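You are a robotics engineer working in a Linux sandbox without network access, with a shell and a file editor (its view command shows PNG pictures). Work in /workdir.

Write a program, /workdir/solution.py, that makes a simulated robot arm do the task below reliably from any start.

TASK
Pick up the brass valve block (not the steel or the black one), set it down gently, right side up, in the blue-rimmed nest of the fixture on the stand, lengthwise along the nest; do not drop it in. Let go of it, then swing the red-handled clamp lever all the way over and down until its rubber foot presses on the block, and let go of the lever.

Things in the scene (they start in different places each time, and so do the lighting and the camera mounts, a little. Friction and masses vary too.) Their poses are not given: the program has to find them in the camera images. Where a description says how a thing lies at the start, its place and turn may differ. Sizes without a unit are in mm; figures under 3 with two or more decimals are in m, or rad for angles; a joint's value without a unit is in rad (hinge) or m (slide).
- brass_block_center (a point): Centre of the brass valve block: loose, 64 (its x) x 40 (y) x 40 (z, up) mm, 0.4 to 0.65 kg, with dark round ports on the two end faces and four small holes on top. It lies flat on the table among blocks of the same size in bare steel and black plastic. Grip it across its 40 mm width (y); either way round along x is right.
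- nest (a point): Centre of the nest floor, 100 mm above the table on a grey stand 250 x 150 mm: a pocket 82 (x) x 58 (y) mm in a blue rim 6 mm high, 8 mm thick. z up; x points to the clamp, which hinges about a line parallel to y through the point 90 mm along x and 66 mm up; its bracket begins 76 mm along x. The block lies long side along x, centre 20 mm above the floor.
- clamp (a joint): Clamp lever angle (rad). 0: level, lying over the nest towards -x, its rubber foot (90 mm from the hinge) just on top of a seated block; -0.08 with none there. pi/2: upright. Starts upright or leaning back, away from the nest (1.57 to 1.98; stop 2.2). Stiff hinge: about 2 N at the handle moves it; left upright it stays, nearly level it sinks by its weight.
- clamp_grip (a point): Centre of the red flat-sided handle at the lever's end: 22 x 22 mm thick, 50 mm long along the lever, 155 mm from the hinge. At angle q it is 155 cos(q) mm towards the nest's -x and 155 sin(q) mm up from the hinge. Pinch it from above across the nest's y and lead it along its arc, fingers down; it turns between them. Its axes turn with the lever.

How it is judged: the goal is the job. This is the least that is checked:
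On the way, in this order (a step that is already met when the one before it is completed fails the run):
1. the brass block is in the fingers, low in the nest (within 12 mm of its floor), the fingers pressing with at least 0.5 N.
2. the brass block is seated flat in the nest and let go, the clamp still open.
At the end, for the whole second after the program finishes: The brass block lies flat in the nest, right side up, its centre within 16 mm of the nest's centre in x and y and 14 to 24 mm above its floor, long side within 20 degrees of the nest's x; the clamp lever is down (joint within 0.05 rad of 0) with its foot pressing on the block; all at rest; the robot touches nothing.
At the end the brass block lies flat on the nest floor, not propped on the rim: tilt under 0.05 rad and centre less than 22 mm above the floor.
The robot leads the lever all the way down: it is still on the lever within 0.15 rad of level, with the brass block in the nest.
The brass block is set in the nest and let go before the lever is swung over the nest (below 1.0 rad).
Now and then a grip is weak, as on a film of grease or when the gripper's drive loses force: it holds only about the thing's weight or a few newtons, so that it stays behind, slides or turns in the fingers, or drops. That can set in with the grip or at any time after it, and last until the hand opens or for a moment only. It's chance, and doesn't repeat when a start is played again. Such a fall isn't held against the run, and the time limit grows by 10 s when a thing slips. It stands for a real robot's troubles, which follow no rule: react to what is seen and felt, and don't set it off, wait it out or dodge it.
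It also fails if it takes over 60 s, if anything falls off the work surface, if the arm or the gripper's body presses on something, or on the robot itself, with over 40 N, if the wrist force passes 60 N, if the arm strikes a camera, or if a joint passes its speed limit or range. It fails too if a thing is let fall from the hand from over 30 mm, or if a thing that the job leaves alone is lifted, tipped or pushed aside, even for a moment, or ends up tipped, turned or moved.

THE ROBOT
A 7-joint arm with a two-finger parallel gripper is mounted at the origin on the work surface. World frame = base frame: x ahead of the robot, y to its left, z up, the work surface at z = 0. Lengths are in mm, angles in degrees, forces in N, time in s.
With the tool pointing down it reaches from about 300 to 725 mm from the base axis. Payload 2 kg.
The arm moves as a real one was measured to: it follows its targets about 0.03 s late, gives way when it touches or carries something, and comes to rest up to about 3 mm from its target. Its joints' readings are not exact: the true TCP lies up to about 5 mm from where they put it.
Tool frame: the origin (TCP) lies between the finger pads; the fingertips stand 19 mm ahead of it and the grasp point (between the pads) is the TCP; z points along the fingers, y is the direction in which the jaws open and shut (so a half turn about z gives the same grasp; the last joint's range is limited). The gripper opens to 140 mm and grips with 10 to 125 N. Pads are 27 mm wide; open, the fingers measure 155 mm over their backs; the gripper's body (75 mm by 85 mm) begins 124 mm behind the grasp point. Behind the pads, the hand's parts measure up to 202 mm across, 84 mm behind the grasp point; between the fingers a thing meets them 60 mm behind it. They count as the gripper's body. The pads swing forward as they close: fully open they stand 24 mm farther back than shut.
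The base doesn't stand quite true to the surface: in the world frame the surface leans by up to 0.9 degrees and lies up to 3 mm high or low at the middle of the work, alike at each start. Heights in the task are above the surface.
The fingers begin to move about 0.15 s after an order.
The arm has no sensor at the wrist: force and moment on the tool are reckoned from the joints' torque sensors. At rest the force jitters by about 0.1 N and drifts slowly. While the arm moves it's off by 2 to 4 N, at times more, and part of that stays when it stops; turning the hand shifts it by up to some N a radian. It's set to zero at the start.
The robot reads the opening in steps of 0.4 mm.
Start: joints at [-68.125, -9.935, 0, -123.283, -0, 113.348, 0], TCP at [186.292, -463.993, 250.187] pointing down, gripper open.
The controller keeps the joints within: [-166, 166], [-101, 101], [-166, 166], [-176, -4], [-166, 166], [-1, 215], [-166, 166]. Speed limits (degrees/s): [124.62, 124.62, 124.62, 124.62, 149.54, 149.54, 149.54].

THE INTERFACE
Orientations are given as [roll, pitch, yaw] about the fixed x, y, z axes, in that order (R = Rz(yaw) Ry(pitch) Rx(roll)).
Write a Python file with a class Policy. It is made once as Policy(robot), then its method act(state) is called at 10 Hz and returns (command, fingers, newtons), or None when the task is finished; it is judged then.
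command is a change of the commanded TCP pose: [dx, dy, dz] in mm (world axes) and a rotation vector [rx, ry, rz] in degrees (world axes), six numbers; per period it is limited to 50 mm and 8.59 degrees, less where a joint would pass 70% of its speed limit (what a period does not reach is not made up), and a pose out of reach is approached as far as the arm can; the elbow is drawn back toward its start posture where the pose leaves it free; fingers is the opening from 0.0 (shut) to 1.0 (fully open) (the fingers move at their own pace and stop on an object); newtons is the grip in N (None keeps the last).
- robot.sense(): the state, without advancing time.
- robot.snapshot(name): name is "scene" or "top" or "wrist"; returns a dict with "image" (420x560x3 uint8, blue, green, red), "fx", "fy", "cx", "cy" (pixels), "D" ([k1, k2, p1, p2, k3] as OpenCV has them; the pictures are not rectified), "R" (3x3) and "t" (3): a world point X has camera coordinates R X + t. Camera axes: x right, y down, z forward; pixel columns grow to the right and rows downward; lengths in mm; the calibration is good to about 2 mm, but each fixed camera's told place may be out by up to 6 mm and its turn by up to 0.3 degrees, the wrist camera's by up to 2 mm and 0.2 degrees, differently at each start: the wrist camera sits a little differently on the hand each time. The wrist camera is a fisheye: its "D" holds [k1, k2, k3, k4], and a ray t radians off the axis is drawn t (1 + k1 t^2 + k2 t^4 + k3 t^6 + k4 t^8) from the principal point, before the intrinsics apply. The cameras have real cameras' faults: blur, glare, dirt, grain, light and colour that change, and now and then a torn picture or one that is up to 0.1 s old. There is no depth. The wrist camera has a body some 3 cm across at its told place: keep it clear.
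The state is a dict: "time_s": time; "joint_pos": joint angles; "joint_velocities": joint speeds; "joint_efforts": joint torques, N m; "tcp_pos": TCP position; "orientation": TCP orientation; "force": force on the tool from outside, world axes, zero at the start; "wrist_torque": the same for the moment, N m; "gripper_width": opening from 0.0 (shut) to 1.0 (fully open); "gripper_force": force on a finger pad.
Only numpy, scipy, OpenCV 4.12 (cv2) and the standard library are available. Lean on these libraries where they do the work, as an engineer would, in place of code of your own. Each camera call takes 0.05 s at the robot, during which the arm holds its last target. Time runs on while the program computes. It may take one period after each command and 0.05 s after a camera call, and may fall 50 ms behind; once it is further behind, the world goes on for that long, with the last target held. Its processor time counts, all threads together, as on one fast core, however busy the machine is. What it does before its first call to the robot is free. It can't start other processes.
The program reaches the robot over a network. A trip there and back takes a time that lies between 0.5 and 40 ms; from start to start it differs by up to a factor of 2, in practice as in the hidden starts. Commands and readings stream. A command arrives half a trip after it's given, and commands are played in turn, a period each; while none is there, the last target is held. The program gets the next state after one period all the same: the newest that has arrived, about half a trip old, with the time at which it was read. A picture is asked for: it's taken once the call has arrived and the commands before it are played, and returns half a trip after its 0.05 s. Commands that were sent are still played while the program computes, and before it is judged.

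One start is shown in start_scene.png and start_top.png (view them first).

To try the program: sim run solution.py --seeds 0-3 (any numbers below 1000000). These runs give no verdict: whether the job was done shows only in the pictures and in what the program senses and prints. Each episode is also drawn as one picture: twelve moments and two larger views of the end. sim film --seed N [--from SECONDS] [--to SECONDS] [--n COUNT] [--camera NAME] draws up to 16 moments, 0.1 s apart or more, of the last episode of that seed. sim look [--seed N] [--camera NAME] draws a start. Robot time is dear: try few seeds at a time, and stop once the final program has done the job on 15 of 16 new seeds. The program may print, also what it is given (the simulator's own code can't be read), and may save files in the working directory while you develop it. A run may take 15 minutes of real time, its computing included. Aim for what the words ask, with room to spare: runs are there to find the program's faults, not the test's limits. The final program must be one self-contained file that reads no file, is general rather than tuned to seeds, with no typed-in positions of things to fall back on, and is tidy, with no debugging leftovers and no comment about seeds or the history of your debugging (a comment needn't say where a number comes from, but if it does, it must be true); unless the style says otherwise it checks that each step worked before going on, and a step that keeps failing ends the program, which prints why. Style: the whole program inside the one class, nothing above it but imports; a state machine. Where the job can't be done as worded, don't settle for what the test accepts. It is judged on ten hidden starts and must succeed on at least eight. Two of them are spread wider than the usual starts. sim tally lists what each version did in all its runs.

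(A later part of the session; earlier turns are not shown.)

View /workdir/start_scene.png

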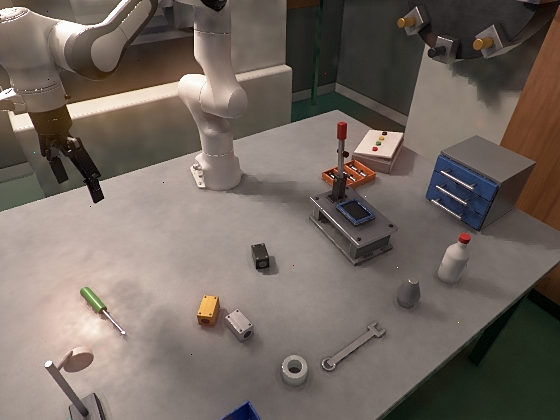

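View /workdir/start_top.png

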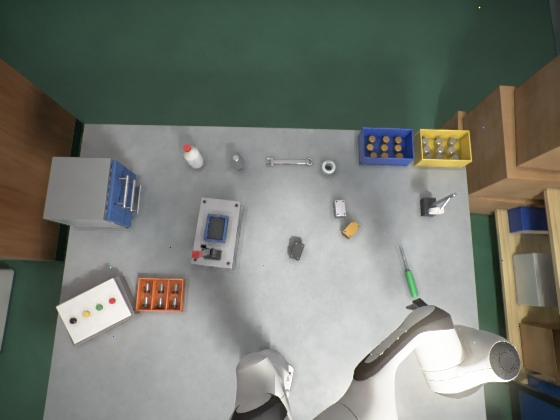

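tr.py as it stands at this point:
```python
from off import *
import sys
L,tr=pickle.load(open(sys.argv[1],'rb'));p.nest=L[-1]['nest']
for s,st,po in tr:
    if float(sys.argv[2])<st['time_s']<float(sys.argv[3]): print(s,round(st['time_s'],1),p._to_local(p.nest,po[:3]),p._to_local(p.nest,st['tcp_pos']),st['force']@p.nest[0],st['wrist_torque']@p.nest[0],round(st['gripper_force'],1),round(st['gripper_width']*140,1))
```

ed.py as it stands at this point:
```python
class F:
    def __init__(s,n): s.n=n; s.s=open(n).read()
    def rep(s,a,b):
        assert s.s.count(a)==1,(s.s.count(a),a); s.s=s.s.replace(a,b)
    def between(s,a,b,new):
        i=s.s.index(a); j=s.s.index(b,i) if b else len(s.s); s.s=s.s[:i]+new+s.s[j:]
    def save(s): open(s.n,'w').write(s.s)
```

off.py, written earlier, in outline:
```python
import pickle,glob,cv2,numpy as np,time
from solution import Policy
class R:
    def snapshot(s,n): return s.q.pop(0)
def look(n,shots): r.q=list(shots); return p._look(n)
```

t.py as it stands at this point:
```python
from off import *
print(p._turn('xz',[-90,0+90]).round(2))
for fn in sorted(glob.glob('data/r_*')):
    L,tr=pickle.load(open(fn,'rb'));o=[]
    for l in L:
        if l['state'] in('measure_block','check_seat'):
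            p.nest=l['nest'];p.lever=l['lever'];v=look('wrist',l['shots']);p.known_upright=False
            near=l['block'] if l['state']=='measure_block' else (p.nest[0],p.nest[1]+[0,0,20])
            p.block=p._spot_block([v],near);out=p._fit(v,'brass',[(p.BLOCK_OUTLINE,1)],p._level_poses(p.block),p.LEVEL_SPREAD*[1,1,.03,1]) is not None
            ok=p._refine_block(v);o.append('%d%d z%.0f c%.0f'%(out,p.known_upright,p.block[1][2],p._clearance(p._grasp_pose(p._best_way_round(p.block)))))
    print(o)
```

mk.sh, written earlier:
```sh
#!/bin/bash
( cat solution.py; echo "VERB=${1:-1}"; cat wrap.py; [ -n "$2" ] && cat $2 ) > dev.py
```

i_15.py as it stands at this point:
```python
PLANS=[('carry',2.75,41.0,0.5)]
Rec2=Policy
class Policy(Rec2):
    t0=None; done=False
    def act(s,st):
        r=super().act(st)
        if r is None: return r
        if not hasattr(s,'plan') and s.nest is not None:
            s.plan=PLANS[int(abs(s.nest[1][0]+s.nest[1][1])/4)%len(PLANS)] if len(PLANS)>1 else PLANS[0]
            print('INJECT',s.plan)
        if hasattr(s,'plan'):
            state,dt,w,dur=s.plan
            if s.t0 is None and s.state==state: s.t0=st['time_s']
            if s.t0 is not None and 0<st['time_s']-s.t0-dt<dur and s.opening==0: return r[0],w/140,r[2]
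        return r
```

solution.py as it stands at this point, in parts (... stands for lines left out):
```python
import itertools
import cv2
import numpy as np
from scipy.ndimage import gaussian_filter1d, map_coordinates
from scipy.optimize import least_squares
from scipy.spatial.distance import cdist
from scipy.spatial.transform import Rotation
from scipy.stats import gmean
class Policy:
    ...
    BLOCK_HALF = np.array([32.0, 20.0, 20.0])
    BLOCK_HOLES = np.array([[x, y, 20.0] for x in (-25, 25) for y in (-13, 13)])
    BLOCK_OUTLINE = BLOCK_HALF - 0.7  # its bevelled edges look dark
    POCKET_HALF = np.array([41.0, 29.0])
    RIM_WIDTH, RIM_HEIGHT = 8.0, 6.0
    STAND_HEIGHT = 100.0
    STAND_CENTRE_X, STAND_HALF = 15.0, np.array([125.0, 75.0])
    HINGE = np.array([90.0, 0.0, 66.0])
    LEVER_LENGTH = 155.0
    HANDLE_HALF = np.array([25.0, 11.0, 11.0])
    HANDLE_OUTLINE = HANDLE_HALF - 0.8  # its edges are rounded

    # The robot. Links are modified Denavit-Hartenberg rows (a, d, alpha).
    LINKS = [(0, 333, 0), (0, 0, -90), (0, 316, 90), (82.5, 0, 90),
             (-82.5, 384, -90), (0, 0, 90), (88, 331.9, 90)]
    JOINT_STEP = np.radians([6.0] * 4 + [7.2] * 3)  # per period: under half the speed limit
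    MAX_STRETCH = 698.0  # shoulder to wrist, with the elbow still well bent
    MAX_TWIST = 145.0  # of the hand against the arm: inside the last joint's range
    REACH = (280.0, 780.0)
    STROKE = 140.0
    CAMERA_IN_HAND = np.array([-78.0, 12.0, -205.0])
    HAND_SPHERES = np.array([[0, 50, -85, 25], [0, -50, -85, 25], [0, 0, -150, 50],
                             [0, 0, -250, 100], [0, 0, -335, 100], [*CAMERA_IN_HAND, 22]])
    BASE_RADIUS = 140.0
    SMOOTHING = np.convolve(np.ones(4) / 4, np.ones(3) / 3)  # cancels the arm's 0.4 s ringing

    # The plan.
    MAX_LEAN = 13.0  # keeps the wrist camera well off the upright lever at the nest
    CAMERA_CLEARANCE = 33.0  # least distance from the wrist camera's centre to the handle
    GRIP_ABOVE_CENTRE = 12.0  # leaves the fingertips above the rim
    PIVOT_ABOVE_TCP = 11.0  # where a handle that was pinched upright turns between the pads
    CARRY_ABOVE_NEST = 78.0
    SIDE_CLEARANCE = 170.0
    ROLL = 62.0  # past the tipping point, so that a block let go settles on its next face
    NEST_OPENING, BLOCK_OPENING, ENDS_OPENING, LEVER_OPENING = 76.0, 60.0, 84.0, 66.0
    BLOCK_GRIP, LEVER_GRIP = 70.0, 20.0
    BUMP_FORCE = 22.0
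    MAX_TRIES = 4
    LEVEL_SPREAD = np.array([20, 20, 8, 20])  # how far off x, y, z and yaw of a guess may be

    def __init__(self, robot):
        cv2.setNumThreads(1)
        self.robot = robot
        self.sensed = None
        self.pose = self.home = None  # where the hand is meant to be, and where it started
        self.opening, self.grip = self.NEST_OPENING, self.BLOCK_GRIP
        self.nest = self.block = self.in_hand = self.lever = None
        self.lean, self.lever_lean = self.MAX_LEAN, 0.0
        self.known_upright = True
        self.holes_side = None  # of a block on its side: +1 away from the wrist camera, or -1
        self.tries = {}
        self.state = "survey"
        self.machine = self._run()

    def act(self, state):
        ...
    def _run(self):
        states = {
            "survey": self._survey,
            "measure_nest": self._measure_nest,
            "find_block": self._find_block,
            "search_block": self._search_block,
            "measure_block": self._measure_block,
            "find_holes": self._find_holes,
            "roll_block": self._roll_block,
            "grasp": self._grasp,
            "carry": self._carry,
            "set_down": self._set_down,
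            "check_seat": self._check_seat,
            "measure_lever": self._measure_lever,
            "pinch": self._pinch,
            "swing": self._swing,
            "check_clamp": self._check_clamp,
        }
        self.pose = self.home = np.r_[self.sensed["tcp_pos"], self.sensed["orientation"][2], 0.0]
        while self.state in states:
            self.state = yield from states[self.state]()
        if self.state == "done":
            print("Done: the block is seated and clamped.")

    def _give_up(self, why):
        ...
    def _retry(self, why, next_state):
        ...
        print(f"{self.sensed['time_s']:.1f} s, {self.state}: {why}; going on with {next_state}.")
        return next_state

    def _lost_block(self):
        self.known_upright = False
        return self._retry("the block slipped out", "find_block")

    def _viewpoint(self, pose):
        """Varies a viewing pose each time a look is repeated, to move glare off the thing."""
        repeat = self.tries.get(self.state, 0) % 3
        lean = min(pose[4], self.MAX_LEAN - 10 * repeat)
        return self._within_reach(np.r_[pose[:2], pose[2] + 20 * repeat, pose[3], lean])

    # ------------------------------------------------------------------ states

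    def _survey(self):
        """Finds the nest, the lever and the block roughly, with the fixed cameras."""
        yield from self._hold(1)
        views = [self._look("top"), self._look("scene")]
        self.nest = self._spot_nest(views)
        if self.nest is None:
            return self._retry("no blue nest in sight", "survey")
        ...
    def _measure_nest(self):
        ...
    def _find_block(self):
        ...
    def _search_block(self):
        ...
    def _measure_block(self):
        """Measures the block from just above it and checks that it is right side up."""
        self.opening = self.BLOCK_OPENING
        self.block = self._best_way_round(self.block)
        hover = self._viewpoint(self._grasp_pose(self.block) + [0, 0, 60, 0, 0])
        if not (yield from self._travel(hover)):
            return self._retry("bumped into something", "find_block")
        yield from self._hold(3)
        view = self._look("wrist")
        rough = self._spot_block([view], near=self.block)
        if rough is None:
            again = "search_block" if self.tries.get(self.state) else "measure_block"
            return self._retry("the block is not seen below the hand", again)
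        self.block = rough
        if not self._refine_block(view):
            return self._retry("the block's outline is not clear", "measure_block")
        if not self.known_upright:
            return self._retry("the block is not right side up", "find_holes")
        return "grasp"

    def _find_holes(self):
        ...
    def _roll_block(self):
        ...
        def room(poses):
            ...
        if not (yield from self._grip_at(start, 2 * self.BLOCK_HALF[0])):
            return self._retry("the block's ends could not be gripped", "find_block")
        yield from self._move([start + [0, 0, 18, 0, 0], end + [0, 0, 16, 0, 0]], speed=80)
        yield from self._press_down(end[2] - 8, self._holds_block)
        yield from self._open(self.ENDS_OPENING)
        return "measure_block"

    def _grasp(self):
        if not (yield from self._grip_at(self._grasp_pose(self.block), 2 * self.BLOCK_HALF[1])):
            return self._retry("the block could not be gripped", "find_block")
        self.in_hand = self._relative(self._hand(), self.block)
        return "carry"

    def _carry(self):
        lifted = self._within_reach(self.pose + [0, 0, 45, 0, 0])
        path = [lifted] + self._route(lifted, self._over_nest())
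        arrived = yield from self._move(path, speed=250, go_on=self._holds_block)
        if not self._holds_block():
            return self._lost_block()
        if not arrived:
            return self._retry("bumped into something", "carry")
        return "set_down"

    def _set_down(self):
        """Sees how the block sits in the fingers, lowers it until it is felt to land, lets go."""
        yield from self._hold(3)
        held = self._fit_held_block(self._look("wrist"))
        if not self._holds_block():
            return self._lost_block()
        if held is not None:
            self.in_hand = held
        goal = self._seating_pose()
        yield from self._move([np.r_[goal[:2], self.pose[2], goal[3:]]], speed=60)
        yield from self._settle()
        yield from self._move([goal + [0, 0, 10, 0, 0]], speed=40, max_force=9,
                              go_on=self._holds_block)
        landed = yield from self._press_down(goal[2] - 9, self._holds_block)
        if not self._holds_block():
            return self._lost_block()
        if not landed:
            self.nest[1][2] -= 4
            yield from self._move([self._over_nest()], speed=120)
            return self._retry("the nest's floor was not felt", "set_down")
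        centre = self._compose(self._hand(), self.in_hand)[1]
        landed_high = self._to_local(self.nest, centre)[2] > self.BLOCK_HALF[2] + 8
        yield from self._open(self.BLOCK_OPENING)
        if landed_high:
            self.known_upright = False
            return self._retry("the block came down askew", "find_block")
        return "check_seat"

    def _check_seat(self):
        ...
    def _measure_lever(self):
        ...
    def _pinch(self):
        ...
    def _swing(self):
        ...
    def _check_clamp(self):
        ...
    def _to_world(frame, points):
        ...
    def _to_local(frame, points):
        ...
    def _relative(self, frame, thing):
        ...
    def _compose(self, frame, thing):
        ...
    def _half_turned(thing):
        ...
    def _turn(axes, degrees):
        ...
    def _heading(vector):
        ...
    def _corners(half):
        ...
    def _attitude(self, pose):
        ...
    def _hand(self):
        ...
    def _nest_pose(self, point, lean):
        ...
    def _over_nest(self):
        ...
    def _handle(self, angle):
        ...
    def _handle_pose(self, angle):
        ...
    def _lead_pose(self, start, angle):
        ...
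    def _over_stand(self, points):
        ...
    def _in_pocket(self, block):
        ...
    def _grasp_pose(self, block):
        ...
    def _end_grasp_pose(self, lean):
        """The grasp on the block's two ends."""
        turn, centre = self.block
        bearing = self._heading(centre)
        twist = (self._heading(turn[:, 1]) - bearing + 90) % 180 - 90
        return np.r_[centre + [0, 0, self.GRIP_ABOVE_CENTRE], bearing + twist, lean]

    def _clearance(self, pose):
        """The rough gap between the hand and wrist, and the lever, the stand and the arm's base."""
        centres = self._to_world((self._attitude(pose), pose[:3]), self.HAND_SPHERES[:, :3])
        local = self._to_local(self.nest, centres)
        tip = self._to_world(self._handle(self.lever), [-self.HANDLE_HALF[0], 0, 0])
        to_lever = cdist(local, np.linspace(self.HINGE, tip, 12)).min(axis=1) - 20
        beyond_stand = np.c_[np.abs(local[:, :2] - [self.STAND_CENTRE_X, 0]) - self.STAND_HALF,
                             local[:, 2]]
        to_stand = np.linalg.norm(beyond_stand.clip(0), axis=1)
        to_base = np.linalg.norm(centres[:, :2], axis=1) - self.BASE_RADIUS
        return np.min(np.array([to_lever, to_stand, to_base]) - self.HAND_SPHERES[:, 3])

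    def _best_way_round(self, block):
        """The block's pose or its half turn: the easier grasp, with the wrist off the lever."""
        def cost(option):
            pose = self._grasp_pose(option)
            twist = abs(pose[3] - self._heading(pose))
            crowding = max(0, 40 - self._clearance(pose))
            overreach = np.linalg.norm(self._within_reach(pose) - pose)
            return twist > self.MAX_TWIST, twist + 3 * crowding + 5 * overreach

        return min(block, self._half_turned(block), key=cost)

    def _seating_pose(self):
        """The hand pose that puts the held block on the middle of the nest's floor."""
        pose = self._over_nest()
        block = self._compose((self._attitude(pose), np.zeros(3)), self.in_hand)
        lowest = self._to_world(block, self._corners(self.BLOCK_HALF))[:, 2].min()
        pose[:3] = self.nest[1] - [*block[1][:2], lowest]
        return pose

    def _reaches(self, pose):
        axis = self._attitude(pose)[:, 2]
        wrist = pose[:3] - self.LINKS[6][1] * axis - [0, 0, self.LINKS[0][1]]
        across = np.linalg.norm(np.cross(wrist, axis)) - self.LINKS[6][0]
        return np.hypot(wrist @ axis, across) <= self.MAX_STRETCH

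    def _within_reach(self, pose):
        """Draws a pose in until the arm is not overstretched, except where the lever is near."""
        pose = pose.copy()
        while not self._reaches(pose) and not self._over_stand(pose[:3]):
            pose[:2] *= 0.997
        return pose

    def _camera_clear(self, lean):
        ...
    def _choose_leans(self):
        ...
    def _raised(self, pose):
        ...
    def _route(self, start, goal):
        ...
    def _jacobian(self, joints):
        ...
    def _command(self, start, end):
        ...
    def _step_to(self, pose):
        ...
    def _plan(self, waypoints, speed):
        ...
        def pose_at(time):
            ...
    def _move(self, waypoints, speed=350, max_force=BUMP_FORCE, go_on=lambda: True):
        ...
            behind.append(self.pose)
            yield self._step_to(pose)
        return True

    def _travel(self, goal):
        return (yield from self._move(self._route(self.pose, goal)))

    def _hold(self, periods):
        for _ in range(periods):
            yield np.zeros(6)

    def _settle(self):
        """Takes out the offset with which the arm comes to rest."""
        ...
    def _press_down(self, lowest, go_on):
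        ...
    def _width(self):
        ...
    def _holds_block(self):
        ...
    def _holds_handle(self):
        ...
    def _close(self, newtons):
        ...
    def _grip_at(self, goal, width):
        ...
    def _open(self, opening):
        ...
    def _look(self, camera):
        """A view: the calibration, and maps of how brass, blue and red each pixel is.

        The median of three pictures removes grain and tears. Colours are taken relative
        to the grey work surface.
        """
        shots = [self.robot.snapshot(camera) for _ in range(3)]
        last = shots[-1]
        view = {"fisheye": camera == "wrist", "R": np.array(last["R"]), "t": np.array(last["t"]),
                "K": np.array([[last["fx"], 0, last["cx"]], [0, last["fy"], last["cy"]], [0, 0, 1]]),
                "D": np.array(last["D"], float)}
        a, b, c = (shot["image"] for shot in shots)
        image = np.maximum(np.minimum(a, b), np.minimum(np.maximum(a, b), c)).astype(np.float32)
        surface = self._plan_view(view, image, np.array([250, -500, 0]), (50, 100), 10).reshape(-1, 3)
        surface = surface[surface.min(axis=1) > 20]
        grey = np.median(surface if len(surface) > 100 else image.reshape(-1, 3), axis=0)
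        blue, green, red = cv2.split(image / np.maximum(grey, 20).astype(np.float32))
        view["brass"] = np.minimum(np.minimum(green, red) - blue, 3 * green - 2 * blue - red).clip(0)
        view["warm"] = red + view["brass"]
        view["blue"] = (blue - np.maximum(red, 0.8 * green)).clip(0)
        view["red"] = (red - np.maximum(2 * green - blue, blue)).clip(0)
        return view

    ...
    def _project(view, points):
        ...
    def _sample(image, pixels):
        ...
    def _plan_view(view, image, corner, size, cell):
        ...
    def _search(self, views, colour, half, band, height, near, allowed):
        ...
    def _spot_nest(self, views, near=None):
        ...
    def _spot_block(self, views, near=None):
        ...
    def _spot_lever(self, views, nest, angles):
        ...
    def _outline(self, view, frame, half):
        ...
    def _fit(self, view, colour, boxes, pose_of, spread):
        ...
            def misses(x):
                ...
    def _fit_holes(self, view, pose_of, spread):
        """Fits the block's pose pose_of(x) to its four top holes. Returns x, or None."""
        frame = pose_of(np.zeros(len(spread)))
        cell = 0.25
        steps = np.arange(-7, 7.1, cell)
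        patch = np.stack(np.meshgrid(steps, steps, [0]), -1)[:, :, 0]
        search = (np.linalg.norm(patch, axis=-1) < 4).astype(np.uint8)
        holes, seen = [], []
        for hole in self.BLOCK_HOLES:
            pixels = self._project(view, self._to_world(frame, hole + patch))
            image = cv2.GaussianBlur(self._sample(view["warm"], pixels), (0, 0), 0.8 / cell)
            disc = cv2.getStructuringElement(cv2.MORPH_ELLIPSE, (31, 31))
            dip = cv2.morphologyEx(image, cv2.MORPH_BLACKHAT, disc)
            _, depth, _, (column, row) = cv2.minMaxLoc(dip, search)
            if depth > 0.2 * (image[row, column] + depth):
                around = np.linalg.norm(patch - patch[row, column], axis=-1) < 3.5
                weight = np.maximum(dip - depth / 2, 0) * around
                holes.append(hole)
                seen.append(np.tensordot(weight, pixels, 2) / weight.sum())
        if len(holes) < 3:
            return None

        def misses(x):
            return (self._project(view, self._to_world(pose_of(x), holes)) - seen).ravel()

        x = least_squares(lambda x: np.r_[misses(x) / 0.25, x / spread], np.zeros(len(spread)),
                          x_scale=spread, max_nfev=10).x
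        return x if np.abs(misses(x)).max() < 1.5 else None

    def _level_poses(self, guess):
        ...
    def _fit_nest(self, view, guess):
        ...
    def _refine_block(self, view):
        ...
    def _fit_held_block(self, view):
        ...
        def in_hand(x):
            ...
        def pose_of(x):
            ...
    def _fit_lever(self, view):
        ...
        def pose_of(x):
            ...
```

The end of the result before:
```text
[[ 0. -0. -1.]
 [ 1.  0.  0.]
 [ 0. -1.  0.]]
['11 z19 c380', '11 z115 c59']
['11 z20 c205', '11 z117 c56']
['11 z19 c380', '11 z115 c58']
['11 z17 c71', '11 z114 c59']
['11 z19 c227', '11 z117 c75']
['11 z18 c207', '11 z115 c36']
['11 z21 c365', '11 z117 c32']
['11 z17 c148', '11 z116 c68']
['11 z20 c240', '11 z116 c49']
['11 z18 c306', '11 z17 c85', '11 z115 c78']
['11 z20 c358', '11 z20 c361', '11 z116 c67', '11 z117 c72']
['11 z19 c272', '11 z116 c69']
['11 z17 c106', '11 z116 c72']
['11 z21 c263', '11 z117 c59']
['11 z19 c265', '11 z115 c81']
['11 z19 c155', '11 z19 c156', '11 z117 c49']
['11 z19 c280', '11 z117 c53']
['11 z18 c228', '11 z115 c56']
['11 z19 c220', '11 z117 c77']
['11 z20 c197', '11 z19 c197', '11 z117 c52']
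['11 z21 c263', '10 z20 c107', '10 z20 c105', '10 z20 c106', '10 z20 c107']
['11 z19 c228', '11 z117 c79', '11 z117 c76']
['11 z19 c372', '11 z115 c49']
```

```bash
cd /workdir; cat > ti.sh <<'E'
(echo "PLANS=[$2]"; cat inj.py; echo "$3") > i_$1.py; ./mk.sh 1 i_$1.py; cp dev.py dev_$1.py; sim run dev_$1.py --seeds $1 | sed 's/nest \[[^]]*\]//' | cut -c1-170 | grep -v -e '  fit'
E
bash ti.sh 15 "('carry',2.75,41.0,0.5)"; bash ti.sh 23 "('carry',1.5,41.0,0.3)"
```

```text
seed 15: stopped at 27.01 s: the arm or the gripper's body pressed on something with over 40 N (27.01 s, 0.24 s of it while the program computed)
  peaks (forces smoothed over 0.04 s; joint_speed as a share of its limit): {'wrist_N': 12.96, 'joint_speed': 0.56}
  printed:
    0.0 -> survey tcp [ 186.  -463.4  249.4] nest None block None q None w 139.9
    0.1 -> measure_nest tcp [ 186.  -463.4  249.4]  block [ 380. -328.   20.   50.] q 1.8 w 139.9
    INJECT ('carry', 2.75, 41.0, 0.5)
    3.8 -> measure_block tcp [504.9 299.  176.9]  block [ 380. -328.   20. -130.] q 1.8 w 76.0
         holes [-0.2, -0.05, 0.73, 0.23]
    7.4 -> grasp tcp [ 379.8 -328.2   91.8]  block [ 377.1 -323.5   20.7 -133.7] q 1.8 w 60.1
    10.3 -> carry tcp [ 377.8 -324.3   34.5]  block [ 377.1 -323.5   20.7 -133.7] q 1.8 w 37.0
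    13.9 s, carry: the block slipped out; going on with find_block.
    13.9 -> find_block tcp [500.5 300.1 172.8]  block [ 377.1 -323.5   20.7 -133.7] q 1.8 w 8.3
    14.6 -> measure_block tcp [502.2 299.6 172. ]  block [376.  60.  20.  60.] q 1.8 w 60.1
         holes None
    17.8 s, measure_block: the block is not right side up; going on with find_holes.
    17.8 -> find_holes tcp [376.2  59.5  92. ]  block [379.1  61.1  19.8  59.8] q 1.8 w 60.1
         holes None
         holes None
         holes None
    20.8 -> roll_block tcp [378.8  60.1  92.1]  block [379.1  61.1  19.8  59.8] q 1.8 w 83.9
seed 15 drawn, picture: /workdir/pics/film_28_15.png
1 run
seed 23: ran (20.62 s, 0.28 s of it while the program computed)
  peaks (forces smoothed over 0.04 s; joint_speed as a share of its limit): {'wrist_N': 24.07, 'joint_speed': 0.49}
  printed:
    0.0 -> survey tcp [ 186.  -463.4  249.3] nest None block None q None w 139.9
    0.1 -> measure_nest tcp [ 186.  -463.4  249.3]  block [ 540. -304.   20.  -40.] q 1.92 w 139.9
    INJECT ('carry', 1.5, 41.0, 0.3)
    3.6 -> measure_block tcp [584.7 174.8 176.9]  block [ 540. -304.   20.  -40.] q 1.92 w 76.0
         holes None
    6.3 -> grasp tcp [ 540.1 -304.4   91.7]  block [ 540.3 -301.1   20.1  -38.4] q 1.92 w 60.1
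    9.2 -> carry tcp [ 541.1 -301.5   33.3]  block [ 540.3 -301.1   20.1  -38.4] q 1.92 w 37.0
    11.4 s, carry: the block slipped out; going on with find_block.
    11.4 -> find_block tcp [541.9  35.4 173.4]  block [ 540.3 -301.1   20.1  -38.4] q 1.92 w 8.3
    12.1 -> measure_block tcp [546.1  41.8 172.4]  block [580.  72.  20. -10.] q 1.92 w 60.1
    13.3 s, measure_block: bumped into something; going on with find_block.
    13.3 -> find_block tcp [566.2  60.2 166.1]  block [580.  72.  20. -10.] q 1.92 w 60.1
    14.5 -> measure_block tcp [569.5  61.7 170.3]  block [580.  72.  20. -10.] q 1.92 w 64.3
         holes None
    16.0 s, measure_block: the block is not right side up; going on with find_holes.
    16.0 -> find_holes tcp [580.6  71.5 108.6]  block [583.3  73.   20.1 -11.3] q 1.92 w 60.1
         holes None
         holes None
         holes None
    Giving up in state 'roll_block': there is no room to roll the block right side up.
    19.1 -> failed tcp [584.4  72.2  89.1]  block [583.3  73.   20.1 -11.3] q 1.92 w 83.9
    /workdir/data/r_2196205.pkl
seed 23 drawn, picture: /workdir/pics/film_29_23.png
1 run
```

```bash
cd /workdir; sim film --seed 15 --from 20.5 --to 27 --n 12; python3 - <<'E'
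import pickle,cv2,numpy as np
L,tr=pickle.load(open('data/r_2196205.pkl','rb'))
print([l['state'] for l in L])
I=[l['shots'][0]['image'] for l in L[3:]]
I.append(cv2.resize(I[0][170:310,200:387],(560,420)));I.append(cv2.resize(I[3][170:310,200:387],(560,420)))
while len(I)<9:I.append(I[0]*0)
cv2.imwrite('a.png',np.vstack([np.hstack(I[k:k+3]) for k in (0,3,6)]))
E
python3 tr.py data/r_2196205.pkl 12 13.4; ls -t pics | head -2
```

View /workdir/a.png

```text
picture: /workdir/pics/part_0_15.png
['survey', 'survey', 'measure_nest', 'measure_block', 'find_block', 'find_block', 'measure_block', 'find_holes']
measure_block 12.1 [ -2.8 141.6  78. ] [ -2.8 145.6  77.1] [ 3.3 -3.1  0.5] [0.1 0.6 0.7] 0.0 60.1
measure_block 12.4 [ -6.3 136.7  76.4] [ -2.8 144.4  77.5] [ 3.6 -2.8 -0.2] [0.2 0.6 0.7] 0.0 60.1
measure_block 12.5 [-12.  128.7  70.3] [ -4.4 140.7  77.9] [ 4.  -2.8  0.4] [0.3 0.5 0.7] 0.0 60.1
measure_block 12.6 [-18.5 119.6  57.4] [ -8.4 132.2  74.7] [ 3.4 -3.8  0.5] [0.3 0.4 0.6] 0.0 60.1
measure_block 12.7 [-23.6 112.5  39.3] [-13.9 123.2  64.3] [ 4.5 -3.4  1.5] [0.1 0.5 0.8] 0.0 60.1
measure_block 12.8 [-26.5 108.4  20.6] [-20.4 114.5  46.6] [ 5.4 -3.9  0.1] [0.2 0.6 1. ] 0.0 60.1
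measure_block 12.9 [-27.3 107.4   6.4] [-24.4 109.2  25.7] [ 5.6 -3.3 -0.7] [0.1 0.7 1. ] 0.0 60.1
measure_block 13.0 [-18.5 119.6  57.4] [-26.7 107.2   8.6] [ 5.4 -0.9 30.2] [-0.6 -2.3  0.9] 20.6 60.1
measure_block 13.1 [-18.5 119.6  57.4] [-27.3 112.7  25.2] [ 3.9 -6.4 -8.7] [0.  0.9 0.9] 0.0 60.1
measure_block 13.2 [-18.5 119.6  57.4] [-22.3 122.5  64.7] [4.6 0.2 7.7] [0.5 0.3 0.8] 0.0 60.1
find_block 13.3 [-18.5 119.6  57.4] [-17.2 122.5  70.8] [ 5.3 -1.4  5.2] [0.3 0.3 0.8] 0.0 60.1
part_0_15.png
film_29_23.png
```

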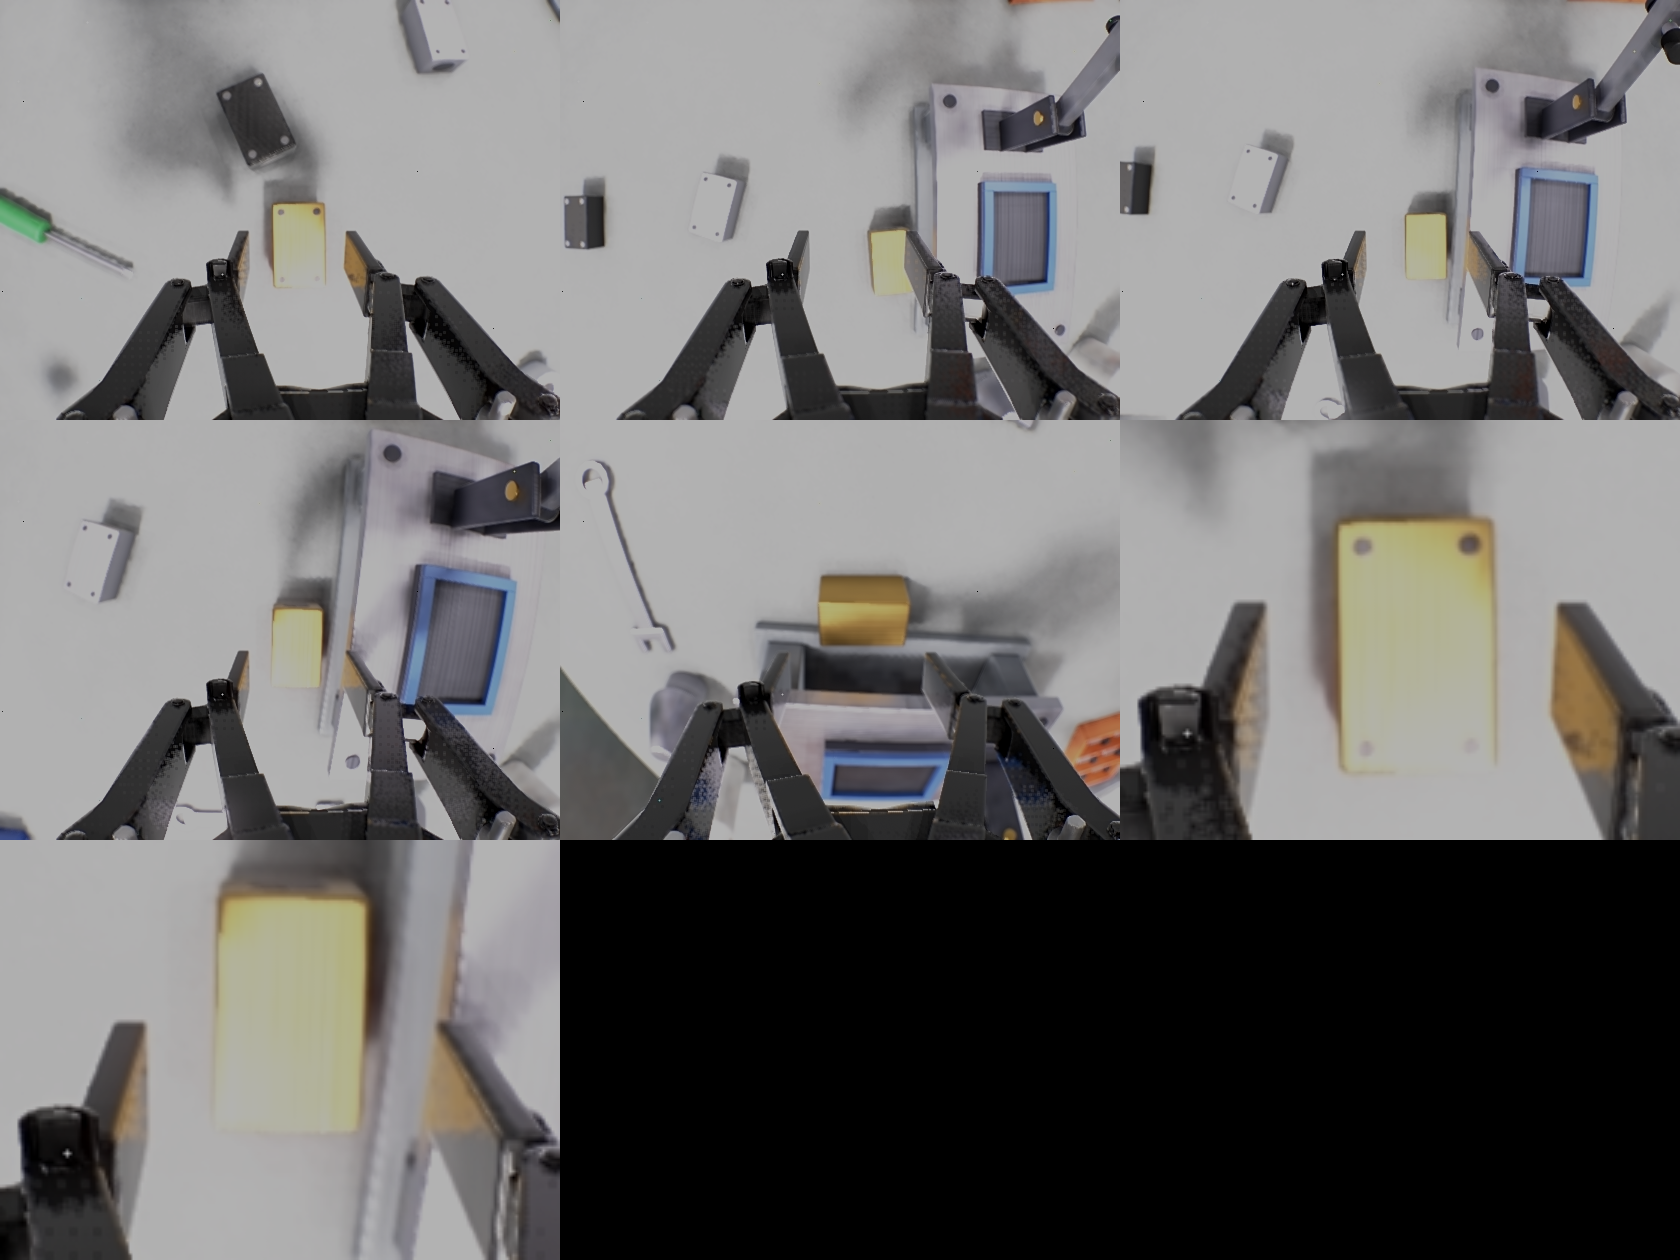

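View /workdir/pics/part_0_15.png

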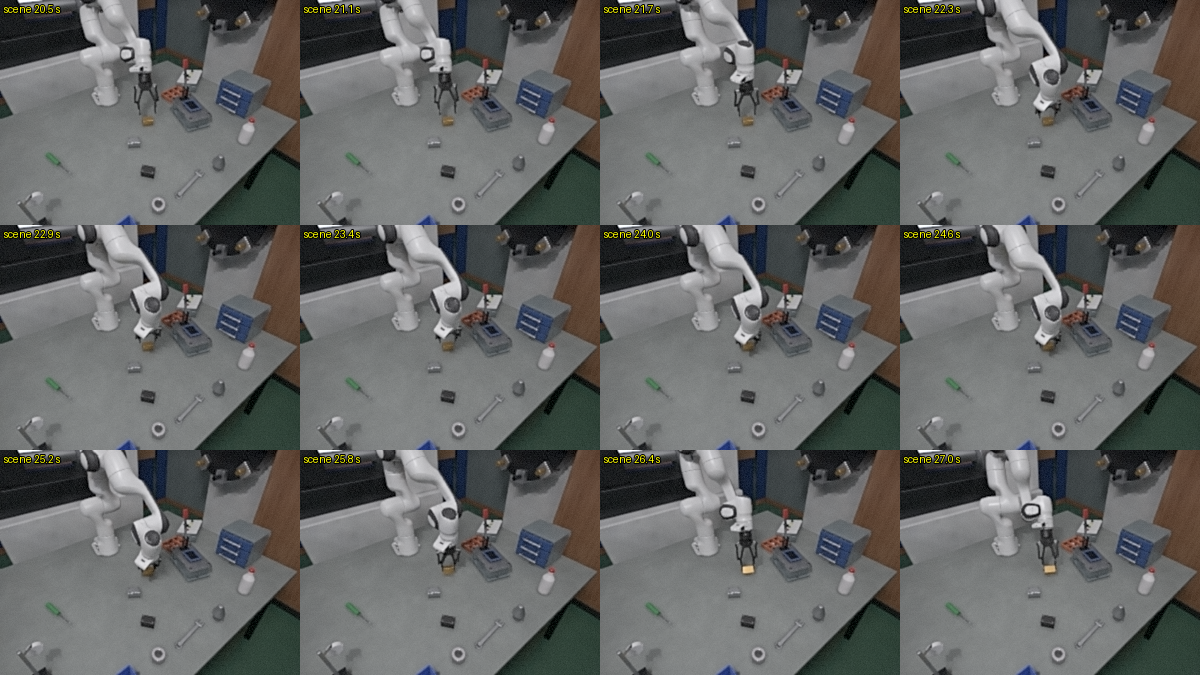

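```bash
cd /workdir; python3 - <<'E'
from ed import F
f=F('solution.py')
f.between("    HAND_SPHERES =","    SMOOTHING",'')
f.rep("    MAX_STRETCH = 698.0  # shoulder to wrist, with the elbow still well bent","    MIN_STRETCH, MAX_STRETCH = 260.0, 698.0  # shoulder to wrist: neither folded up nor straight")
f.rep("ROLL = 62.0","ROLL = 60.0")
f.rep("        self.holes_side = None  # of a block on its side: +1 away from the wrist camera, or -1\n",
"        self.holes_side = 0  # +1 away from the wrist camera, -1 towards it, 0 on top\n        self.free_spot = None  # where the block first lay\n")
f.rep('"roll_block": self._roll_block','"rearrange": self._rearrange')
f.between("    def _viewpoint","    # -----",'''    def _viewpoint(self, pose):
        """A safe viewing pose near pose, varied when a look is repeated to move glare away."""
        repeat = self.tries.get(self.state, 0) % 3
        lean = min(pose[4], self.MAX_LEAN - 10 * repeat)
        pose = np.r_[pose[:2], pose[2] + 20 * repeat, pose[3], lean]
        while self._clearance(pose) < 12 and pose[2] < self._over_nest()[2]:
            pose[2] += 10
        return self._within_reach(pose)

''')
f.between('''        if not self.known_upright:
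            return self._retry("the block is not right''',"    def _grasp(",'''        if self.free_spot is None:
            self.free_spot = self.block[1]
        if not self.known_upright:
            return self._retry("the block is not right side up", "find_holes")
        moved = np.linalg.norm(self.block[1] - self.free_spot) > 20
        if moved and self._clearance(self._grasp_pose(self.block)) < 0:
            self.holes_side = 0
            return self._retry("there is no room to grip the block across", "rearrange")
        return "grasp"

    def _find_holes(self):
        """Looks for the holes on one side of a tumbled block; if absent, assumes the other."""
        self.opening = self.ENDS_OPENING
        hovers = [self._viewpoint(self._end_grasp_pose(lean) + [0, 0, 60, 0, 0])
                  for lean in (-25, -15, -5)]
        hover = max(hovers, key=self._room)
        if self._room(hover) < 0:
            return self._give_up("the block lies on its side where the hand cannot get at it")
        if not (yield from self._travel(hover)):
            return self._retry("bumped into something", "find_block")
        yield from self._hold(3)
        view = self._look("wrist")
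        facing = self._turn("xz", [-90, hover[3] + 90])
        fits = [self._fit_holes(view, self._level_poses((facing, self.block[1] + [0, 0, shift])),
                                self.LEVEL_SPREAD) for shift in (0, -3, 3)]
        self.holes_side = 1 if all(fit is None for fit in fits) else -1
        return "rearrange"

    def _rearrange(self):
        """Takes a fallen block by its ends back to where it first lay, rolling its holes up."""
        spot = self.free_spot + [0, 0, self.GRIP_ABOVE_CENTRE]
        options = []
        for first, twist in itertools.product((30, 20, 40, 10, 0), (0, 45, -45, 90, -90)):
            start = self._end_grasp_pose(self.holes_side * first)
            end = np.r_[spot, self._heading(spot) + twist, self.holes_side * (first - self.ROLL)]
            options.append((min(self._room(start), self._room(end)), start, end))
        room, start, end = max(options, key=lambda option: option[0])
        if room < 0:
            return self._give_up("there is no room to grip the fallen block")
        self.opening = self.ENDS_OPENING
        yield from self._travel(self._within_reach(start + [0, 0, 60, 0, 0]))
        if not (yield from self._grip_at(start, 2 * self.BLOCK_HALF[0])):
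            return self._retry("the block's ends could not be gripped", "find_block")
        yield from self._carry_to(end + [0, 0, 16, 0, 0])
        yield from self._press_down(end[2] - 10, self._holds_block)
        if not self._holds_block():
            return self._lost_block()
        yield from self._open(self.ENDS_OPENING)
        self.block = (self._turn("z", end[3] + 90), self.free_spot)
        return "measure_block"

''')
f.between("        lifted = self._within_reach(self.pose","        if not self._holds_block()","        arrived = yield from self._carry_to(self._over_nest())\n")
f.rep('''    def _hold(self''','''    def _carry_to(self, goal):
        lifted = self._within_reach(self.pose + [0, 0, 45, 0, 0])
        path = [lifted] + self._route(lifted, goal)
        return (yield from self._move(path, speed=250, go_on=self._holds_block))

    def _hold(self''')
f.between("    def _clearance(","    def _best_way_round",'''    def _clearance(self, pose):
        """The rough gap between the hand, taken as spheres, and the fixture or the arm itself."""
        half = self.opening / 2
        finger = np.array([[0, half - 4, 0, 14], [0, half - 4, -45, 14], [0, half + 6, -85, 25]])
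        body = [[0, 0, -150, 50], [0, 0, -250, 100], [0, 0, -335, 100], [*self.CAMERA_IN_HAND, 22]]
        spheres = np.vstack([finger, finger * [1, -1, 1, 1], body])
        centres = self._to_world((self._attitude(pose), pose[:3]), spheres[:, :3])
        local = self._to_local(self.nest, centres)
        tip = self._to_world(self._handle(self.lever), [-self.HANDLE_HALF[0], 0, 0])
        to_lever = cdist(local, np.linspace(self.HINGE, tip, 12)).min(axis=1) - 20
        beyond_stand = np.c_[np.abs(local[:, :2] - [self.STAND_CENTRE_X, 0]) - self.STAND_HALF,
                             local[:, 2]]
        to_stand = np.linalg.norm(beyond_stand.clip(0), axis=1)
        to_fixture = np.min(np.minimum(to_lever, to_stand) - spheres[:, 3])
        return min(to_fixture, self._stretch(pose) - self.MIN_STRETCH)

    def _room(self, pose):
        """The clearance, counted only up to what is plenty; negative if out of reach."""
        return min(self._clearance(pose), 25) if self._reaches(pose) else -1

''')
f.between("    def _reaches(","    def _within_reach",'''    def _stretch(self, pose):
        """The distance from the shoulder to the wrist."""
        axis = self._attitude(pose)[:, 2]
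        wrist = pose[:3] - self.LINKS[6][1] * axis - [0, 0, self.LINKS[0][1]]
        return np.hypot(wrist @ axis, np.linalg.norm(np.cross(wrist, axis)) - self.LINKS[6][0])

    def _reaches(self, pose):
        return self._stretch(pose) <= self.MAX_STRETCH

''')
f.rep('view["warm"] = red + view["brass"]','view["warm"] = 0.3 * red + view["brass"]')
f.rep("depth > 0.2 *","depth > 0.17 *")
f.save()
E
python3 - <<'E'
from off import *
print(p._stretch(np.array([379,61,48,-30,-31.])),p._stretch(np.array([379,61,92,-30,-25.])))
E
python3 t.py | tail -12
```

```text
189.25487217684235 207.22272472041303
['11 z17 c111', '11 z116 c18']
['11 z21 c159', '11 z117 c18']
['11 z19 c168', '11 z115 c18']
['11 z19 c160', '11 z19 c161', '11 z117 c18']
['11 z19 c281', '11 z117 c18']
['11 z18 c176', '11 z115 c18']
['11 z19 c220', '11 z117 c18']
['11 z20 c202', '11 z19 c203', '11 z117 c18']
['11 z21 c159', '10 z20 c97', '10 z20 c96', '10 z20 c99', '10 z20 c98']
['11 z19 c228', '11 z117 c18', '11 z117 c18']
['11 z19 c281', '11 z115 c18']
['11 z22 c345', '10 z20 c-14']
```

```bash
cd /workdir; sed -i 's/MAX_STRETCH = 260.0, 698.0/MAX_STRETCH = 235.0, 698.0/' solution.py; bash ti.sh 15 "('carry',2.75,41.0,0.5)"; bash ti.sh 23 "('carry',1.5,41.0,0.3)"
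```

```text
seed 15: stopped at 70.00 s: out of time (70.0 s, 0.27 s of it while the program computed)
  peaks (forces smoothed over 0.04 s; joint_speed as a share of its limit): {'wrist_N': 13.37, 'joint_speed': 0.72}
  printed:
    0.0 -> survey tcp [ 186.  -463.4  249.4] nest None block None q None w 139.9
    0.1 -> measure_nest tcp [ 186.  -463.4  249.4]  block [ 380. -328.   20.   50.] q 1.8 w 139.9
    INJECT ('carry', 2.75, 41.0, 0.5)
    3.8 -> measure_block tcp [504.9 299.  176.9]  block [ 380. -328.   20. -130.] q 1.8 w 76.0
         holes [-0.16, -0.14, 0.55, 0.29]
    7.3 -> grasp tcp [ 379.8 -328.2   91.9]  block [ 377.2 -323.5   20.6 -133.7] q 1.8 w 60.1
    10.2 -> carry tcp [ 377.8 -324.4   34.4]  block [ 377.2 -323.5   20.6 -133.7] q 1.8 w 37.0
    13.8 s, carry: the block slipped out; going on with find_block.
    13.8 -> find_block tcp [500.5 300.1 172.8]  block [ 377.2 -323.5   20.6 -133.7] q 1.8 w 8.3
    14.5 -> measure_block tcp [502.2 299.6 172. ]  block [372.  64.  20.  60.] q 1.8 w 60.1
         holes None
    17.7 s, measure_block: the block is not right side up; going on with find_holes.
    17.7 -> find_holes tcp [372.2  63.4  92. ]  block [378.5  64.8  19.8  58. ] q 1.8 w 60.1
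         holes None
         holes None
         holes None
    20.7 -> rearrange tcp [378.3  63.9  91.9]  block [378.5  64.8  19.8  58. ] q 1.8 w 83.9
    30.7 -> measure_block tcp [ 376.6 -322.9   38. ]  block [ 377.2 -323.5   20.6   49.4] q 1.8 w 83.9
         holes None
    34.1 s, measure_block: the block is not right side up; going on with find_holes.
    34.1 -> find_holes tcp [ 376.3 -323.4  117.8]  block [ 392.2 -341.7   20.    42.8] q 1.8 w 61.6
         holes None
         holes None
         holes None
    37.1 -> rearrange tcp [ 391.9 -341.3   98.8]  block [ 392.2 -341.7   20.    42.8] q 1.8 w 83.9
    42.9 s, rearrange: the block's ends could not be gripped; going on with find_block.
    42.9 -> find_block tcp [ 392.1 -341.7   32.1]  block [ 392.2 -341.7   20.    42.8] q 1.8 w 0.0
    44.9 -> measure_block tcp [ 392.4 -342.4  171.8]  block [ 308. -388.   20.  -50.] q 1.8 w 60.1
         holes None
    47.1 s, measure_block: the block's outline is not clear; going on with measure_block.
         holes [-1.27, 1.51, 2.01, 0.98]
    49.0 -> grasp tcp [ 295.8 -383.7   91.3]  block [ 311.5 -387.9   22.   -45.7] q 1.8 w 60.1
    52.2 -> carry tcp [ 312.7 -387.6   34.8]  block [ 311.5 -387.9   22.   -45.7] q 1.8 w 37.0
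    56.2 -> set_down tcp [502.  301.2 169.7]  block [ 311.5 -387.9   22.   -45.7] q 1.8 w 37.0
         holes [2.33, 1.62, -0.07, -0.12]
    /workdir/data/r_2197639.pkl
    /workdir/data/r_2197639.pkl
    /workdir/data/r_2197639.pkl
    60.8 -> check_seat tcp [500.2 304.9 127.7]  block [ 311.5 -387.9   22.   -45.7] q 1.8 w 60.1
    /workdir/data/r_2197639.pkl
         holes [0.09, 0.25, 1.74, 0.11]
    /workdir/data/r_2197639.pkl
    63.4 -> measure_lever tcp [489.9 307.  314.8]  block [501.2 301.  116.7 161.8] q 1.8 w 60.1
    /workdir/data/r_2197639.pkl
    /workdir/data/r_2197639.pkl
    64.9 -> pinch tcp [383.2 342.2 347.2]  block [501.2 301.  116.7 161.8] q 1.81 w 66.1
    /workdir/data/r_2197639.pkl
    /workdir/data/r_2197639.pkl
    67.2 -> swing tcp [382.  345.2 313.6]  block [501.2 301.  116.7 161.8] q 1.81 w 21.5
    /workdir/data/r_2197639.pkl
    /workdir/data/r_2197639.pkl
    /workdir/data/r_2197639.pkl
seed 15 drawn, picture: /workdir/pics/film_30_15.png
1 run
seed 23: ran (60.15 s, 0.2 s of it while the program computed)
  peaks (forces smoothed over 0.04 s; joint_speed as a share of its limit): {'wrist_N': 12.84, 'joint_speed': 0.74}
  printed:
    0.0 -> survey tcp [ 186.  -463.4  249.3] nest None block None q None w 139.9
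    0.1 -> measure_nest tcp [ 186.  -463.4  249.3]  block [ 540. -304.   20.  -40.] q 1.92 w 139.9
    INJECT ('carry', 1.5, 41.0, 0.3)
    3.6 -> measure_block tcp [584.7 174.8 176.9]  block [ 540. -304.   20.  -40.] q 1.92 w 76.0
         holes [0.16, 0.04, 1.79, -0.79]
    6.3 -> grasp tcp [ 540.1 -304.3   91.8]  block [ 540.5 -301.1   21.9  -39.2] q 1.92 w 60.1
    9.2 -> carry tcp [ 541.2 -301.5   35.1]  block [ 540.5 -301.1   21.9  -39.2] q 1.92 w 37.0
    11.4 s, carry: the block slipped out; going on with find_block.
    11.4 -> find_block tcp [542.2  37.3 173.2]  block [ 540.5 -301.1   21.9  -39.2] q 1.92 w 8.3
    12.1 -> measure_block tcp [546.5  43.7 172.3]  block [584.  56.  20. -10.] q 1.92 w 60.1
         holes None
    13.5 s, measure_block: the block is not right side up; going on with find_holes.
    13.5 -> find_holes tcp [584.2  54.6 111.6]  block [586.7  55.1  20.1 -13.5] q 1.92 w 60.1
         holes None
         holes None
         holes None
    16.7 -> rearrange tcp [587.1  53.6  92. ]  block [586.7  55.1  20.1 -13.5] q 1.92 w 83.9
    28.5 -> measure_block tcp [ 542.9 -287.9  118. ]  block [ 540.5 -301.1   21.9   60.9] q 1.92 w 83.9
         holes [0.96, -0.93, 0.49, 0.27]
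    32.3 -> grasp tcp [ 543.5 -287.4  209.1]  block [ 513.  -287.    20.4   64.4] q 1.92 w 60.1
    37.2 -> carry tcp [ 512.8 -286.6   32.8]  block [ 513.  -287.    20.4   64.4] q 1.92 w 37.0
    40.4 -> set_down tcp [581.7 182.6 168.9]  block [ 513.  -287.    20.4   64.4] q 1.92 w 37.0
         holes [0.03, 0.03, -0.11, -0.22]
    44.8 -> check_seat tcp [582.7 183.3 127.5]  block [ 513.  -287.    20.4   64.4] q 1.92 w 60.1
         holes [-0.14, -0.06, 2.44, 0.47]
    47.4 -> measure_lever tcp [571.8 187.6 315.7]  block [582.5 182.4 117.7 164.5] q 1.92 w 60.1
    49.0 -> pinch tcp [446.  222.2 342.3]  block [582.5 182.4 117.7 164.5] q 1.91 w 66.1
    51.2 -> swing tcp [446.6 221.6 309.8]  block [582.5 182.4 117.7 164.5] q 1.91 w 21.5
    57.2 -> check_clamp tcp [655.  162.7 138.9]  block [582.5 182.4 117.7 164.5] q 0.0 w 66.1
    /workdir/data/r_2198274.pkl
    Done: the block is seated and clamped.
    58.7 -> done tcp [646.5 165.3 232.8]  block [582.5 182.4 117.7 164.5] q -0.017 w 66.1
    /workdir/data/r_2198274.pkl
seed 23 drawn, picture: /workdir/pics/film_31_23.png
1 run
```

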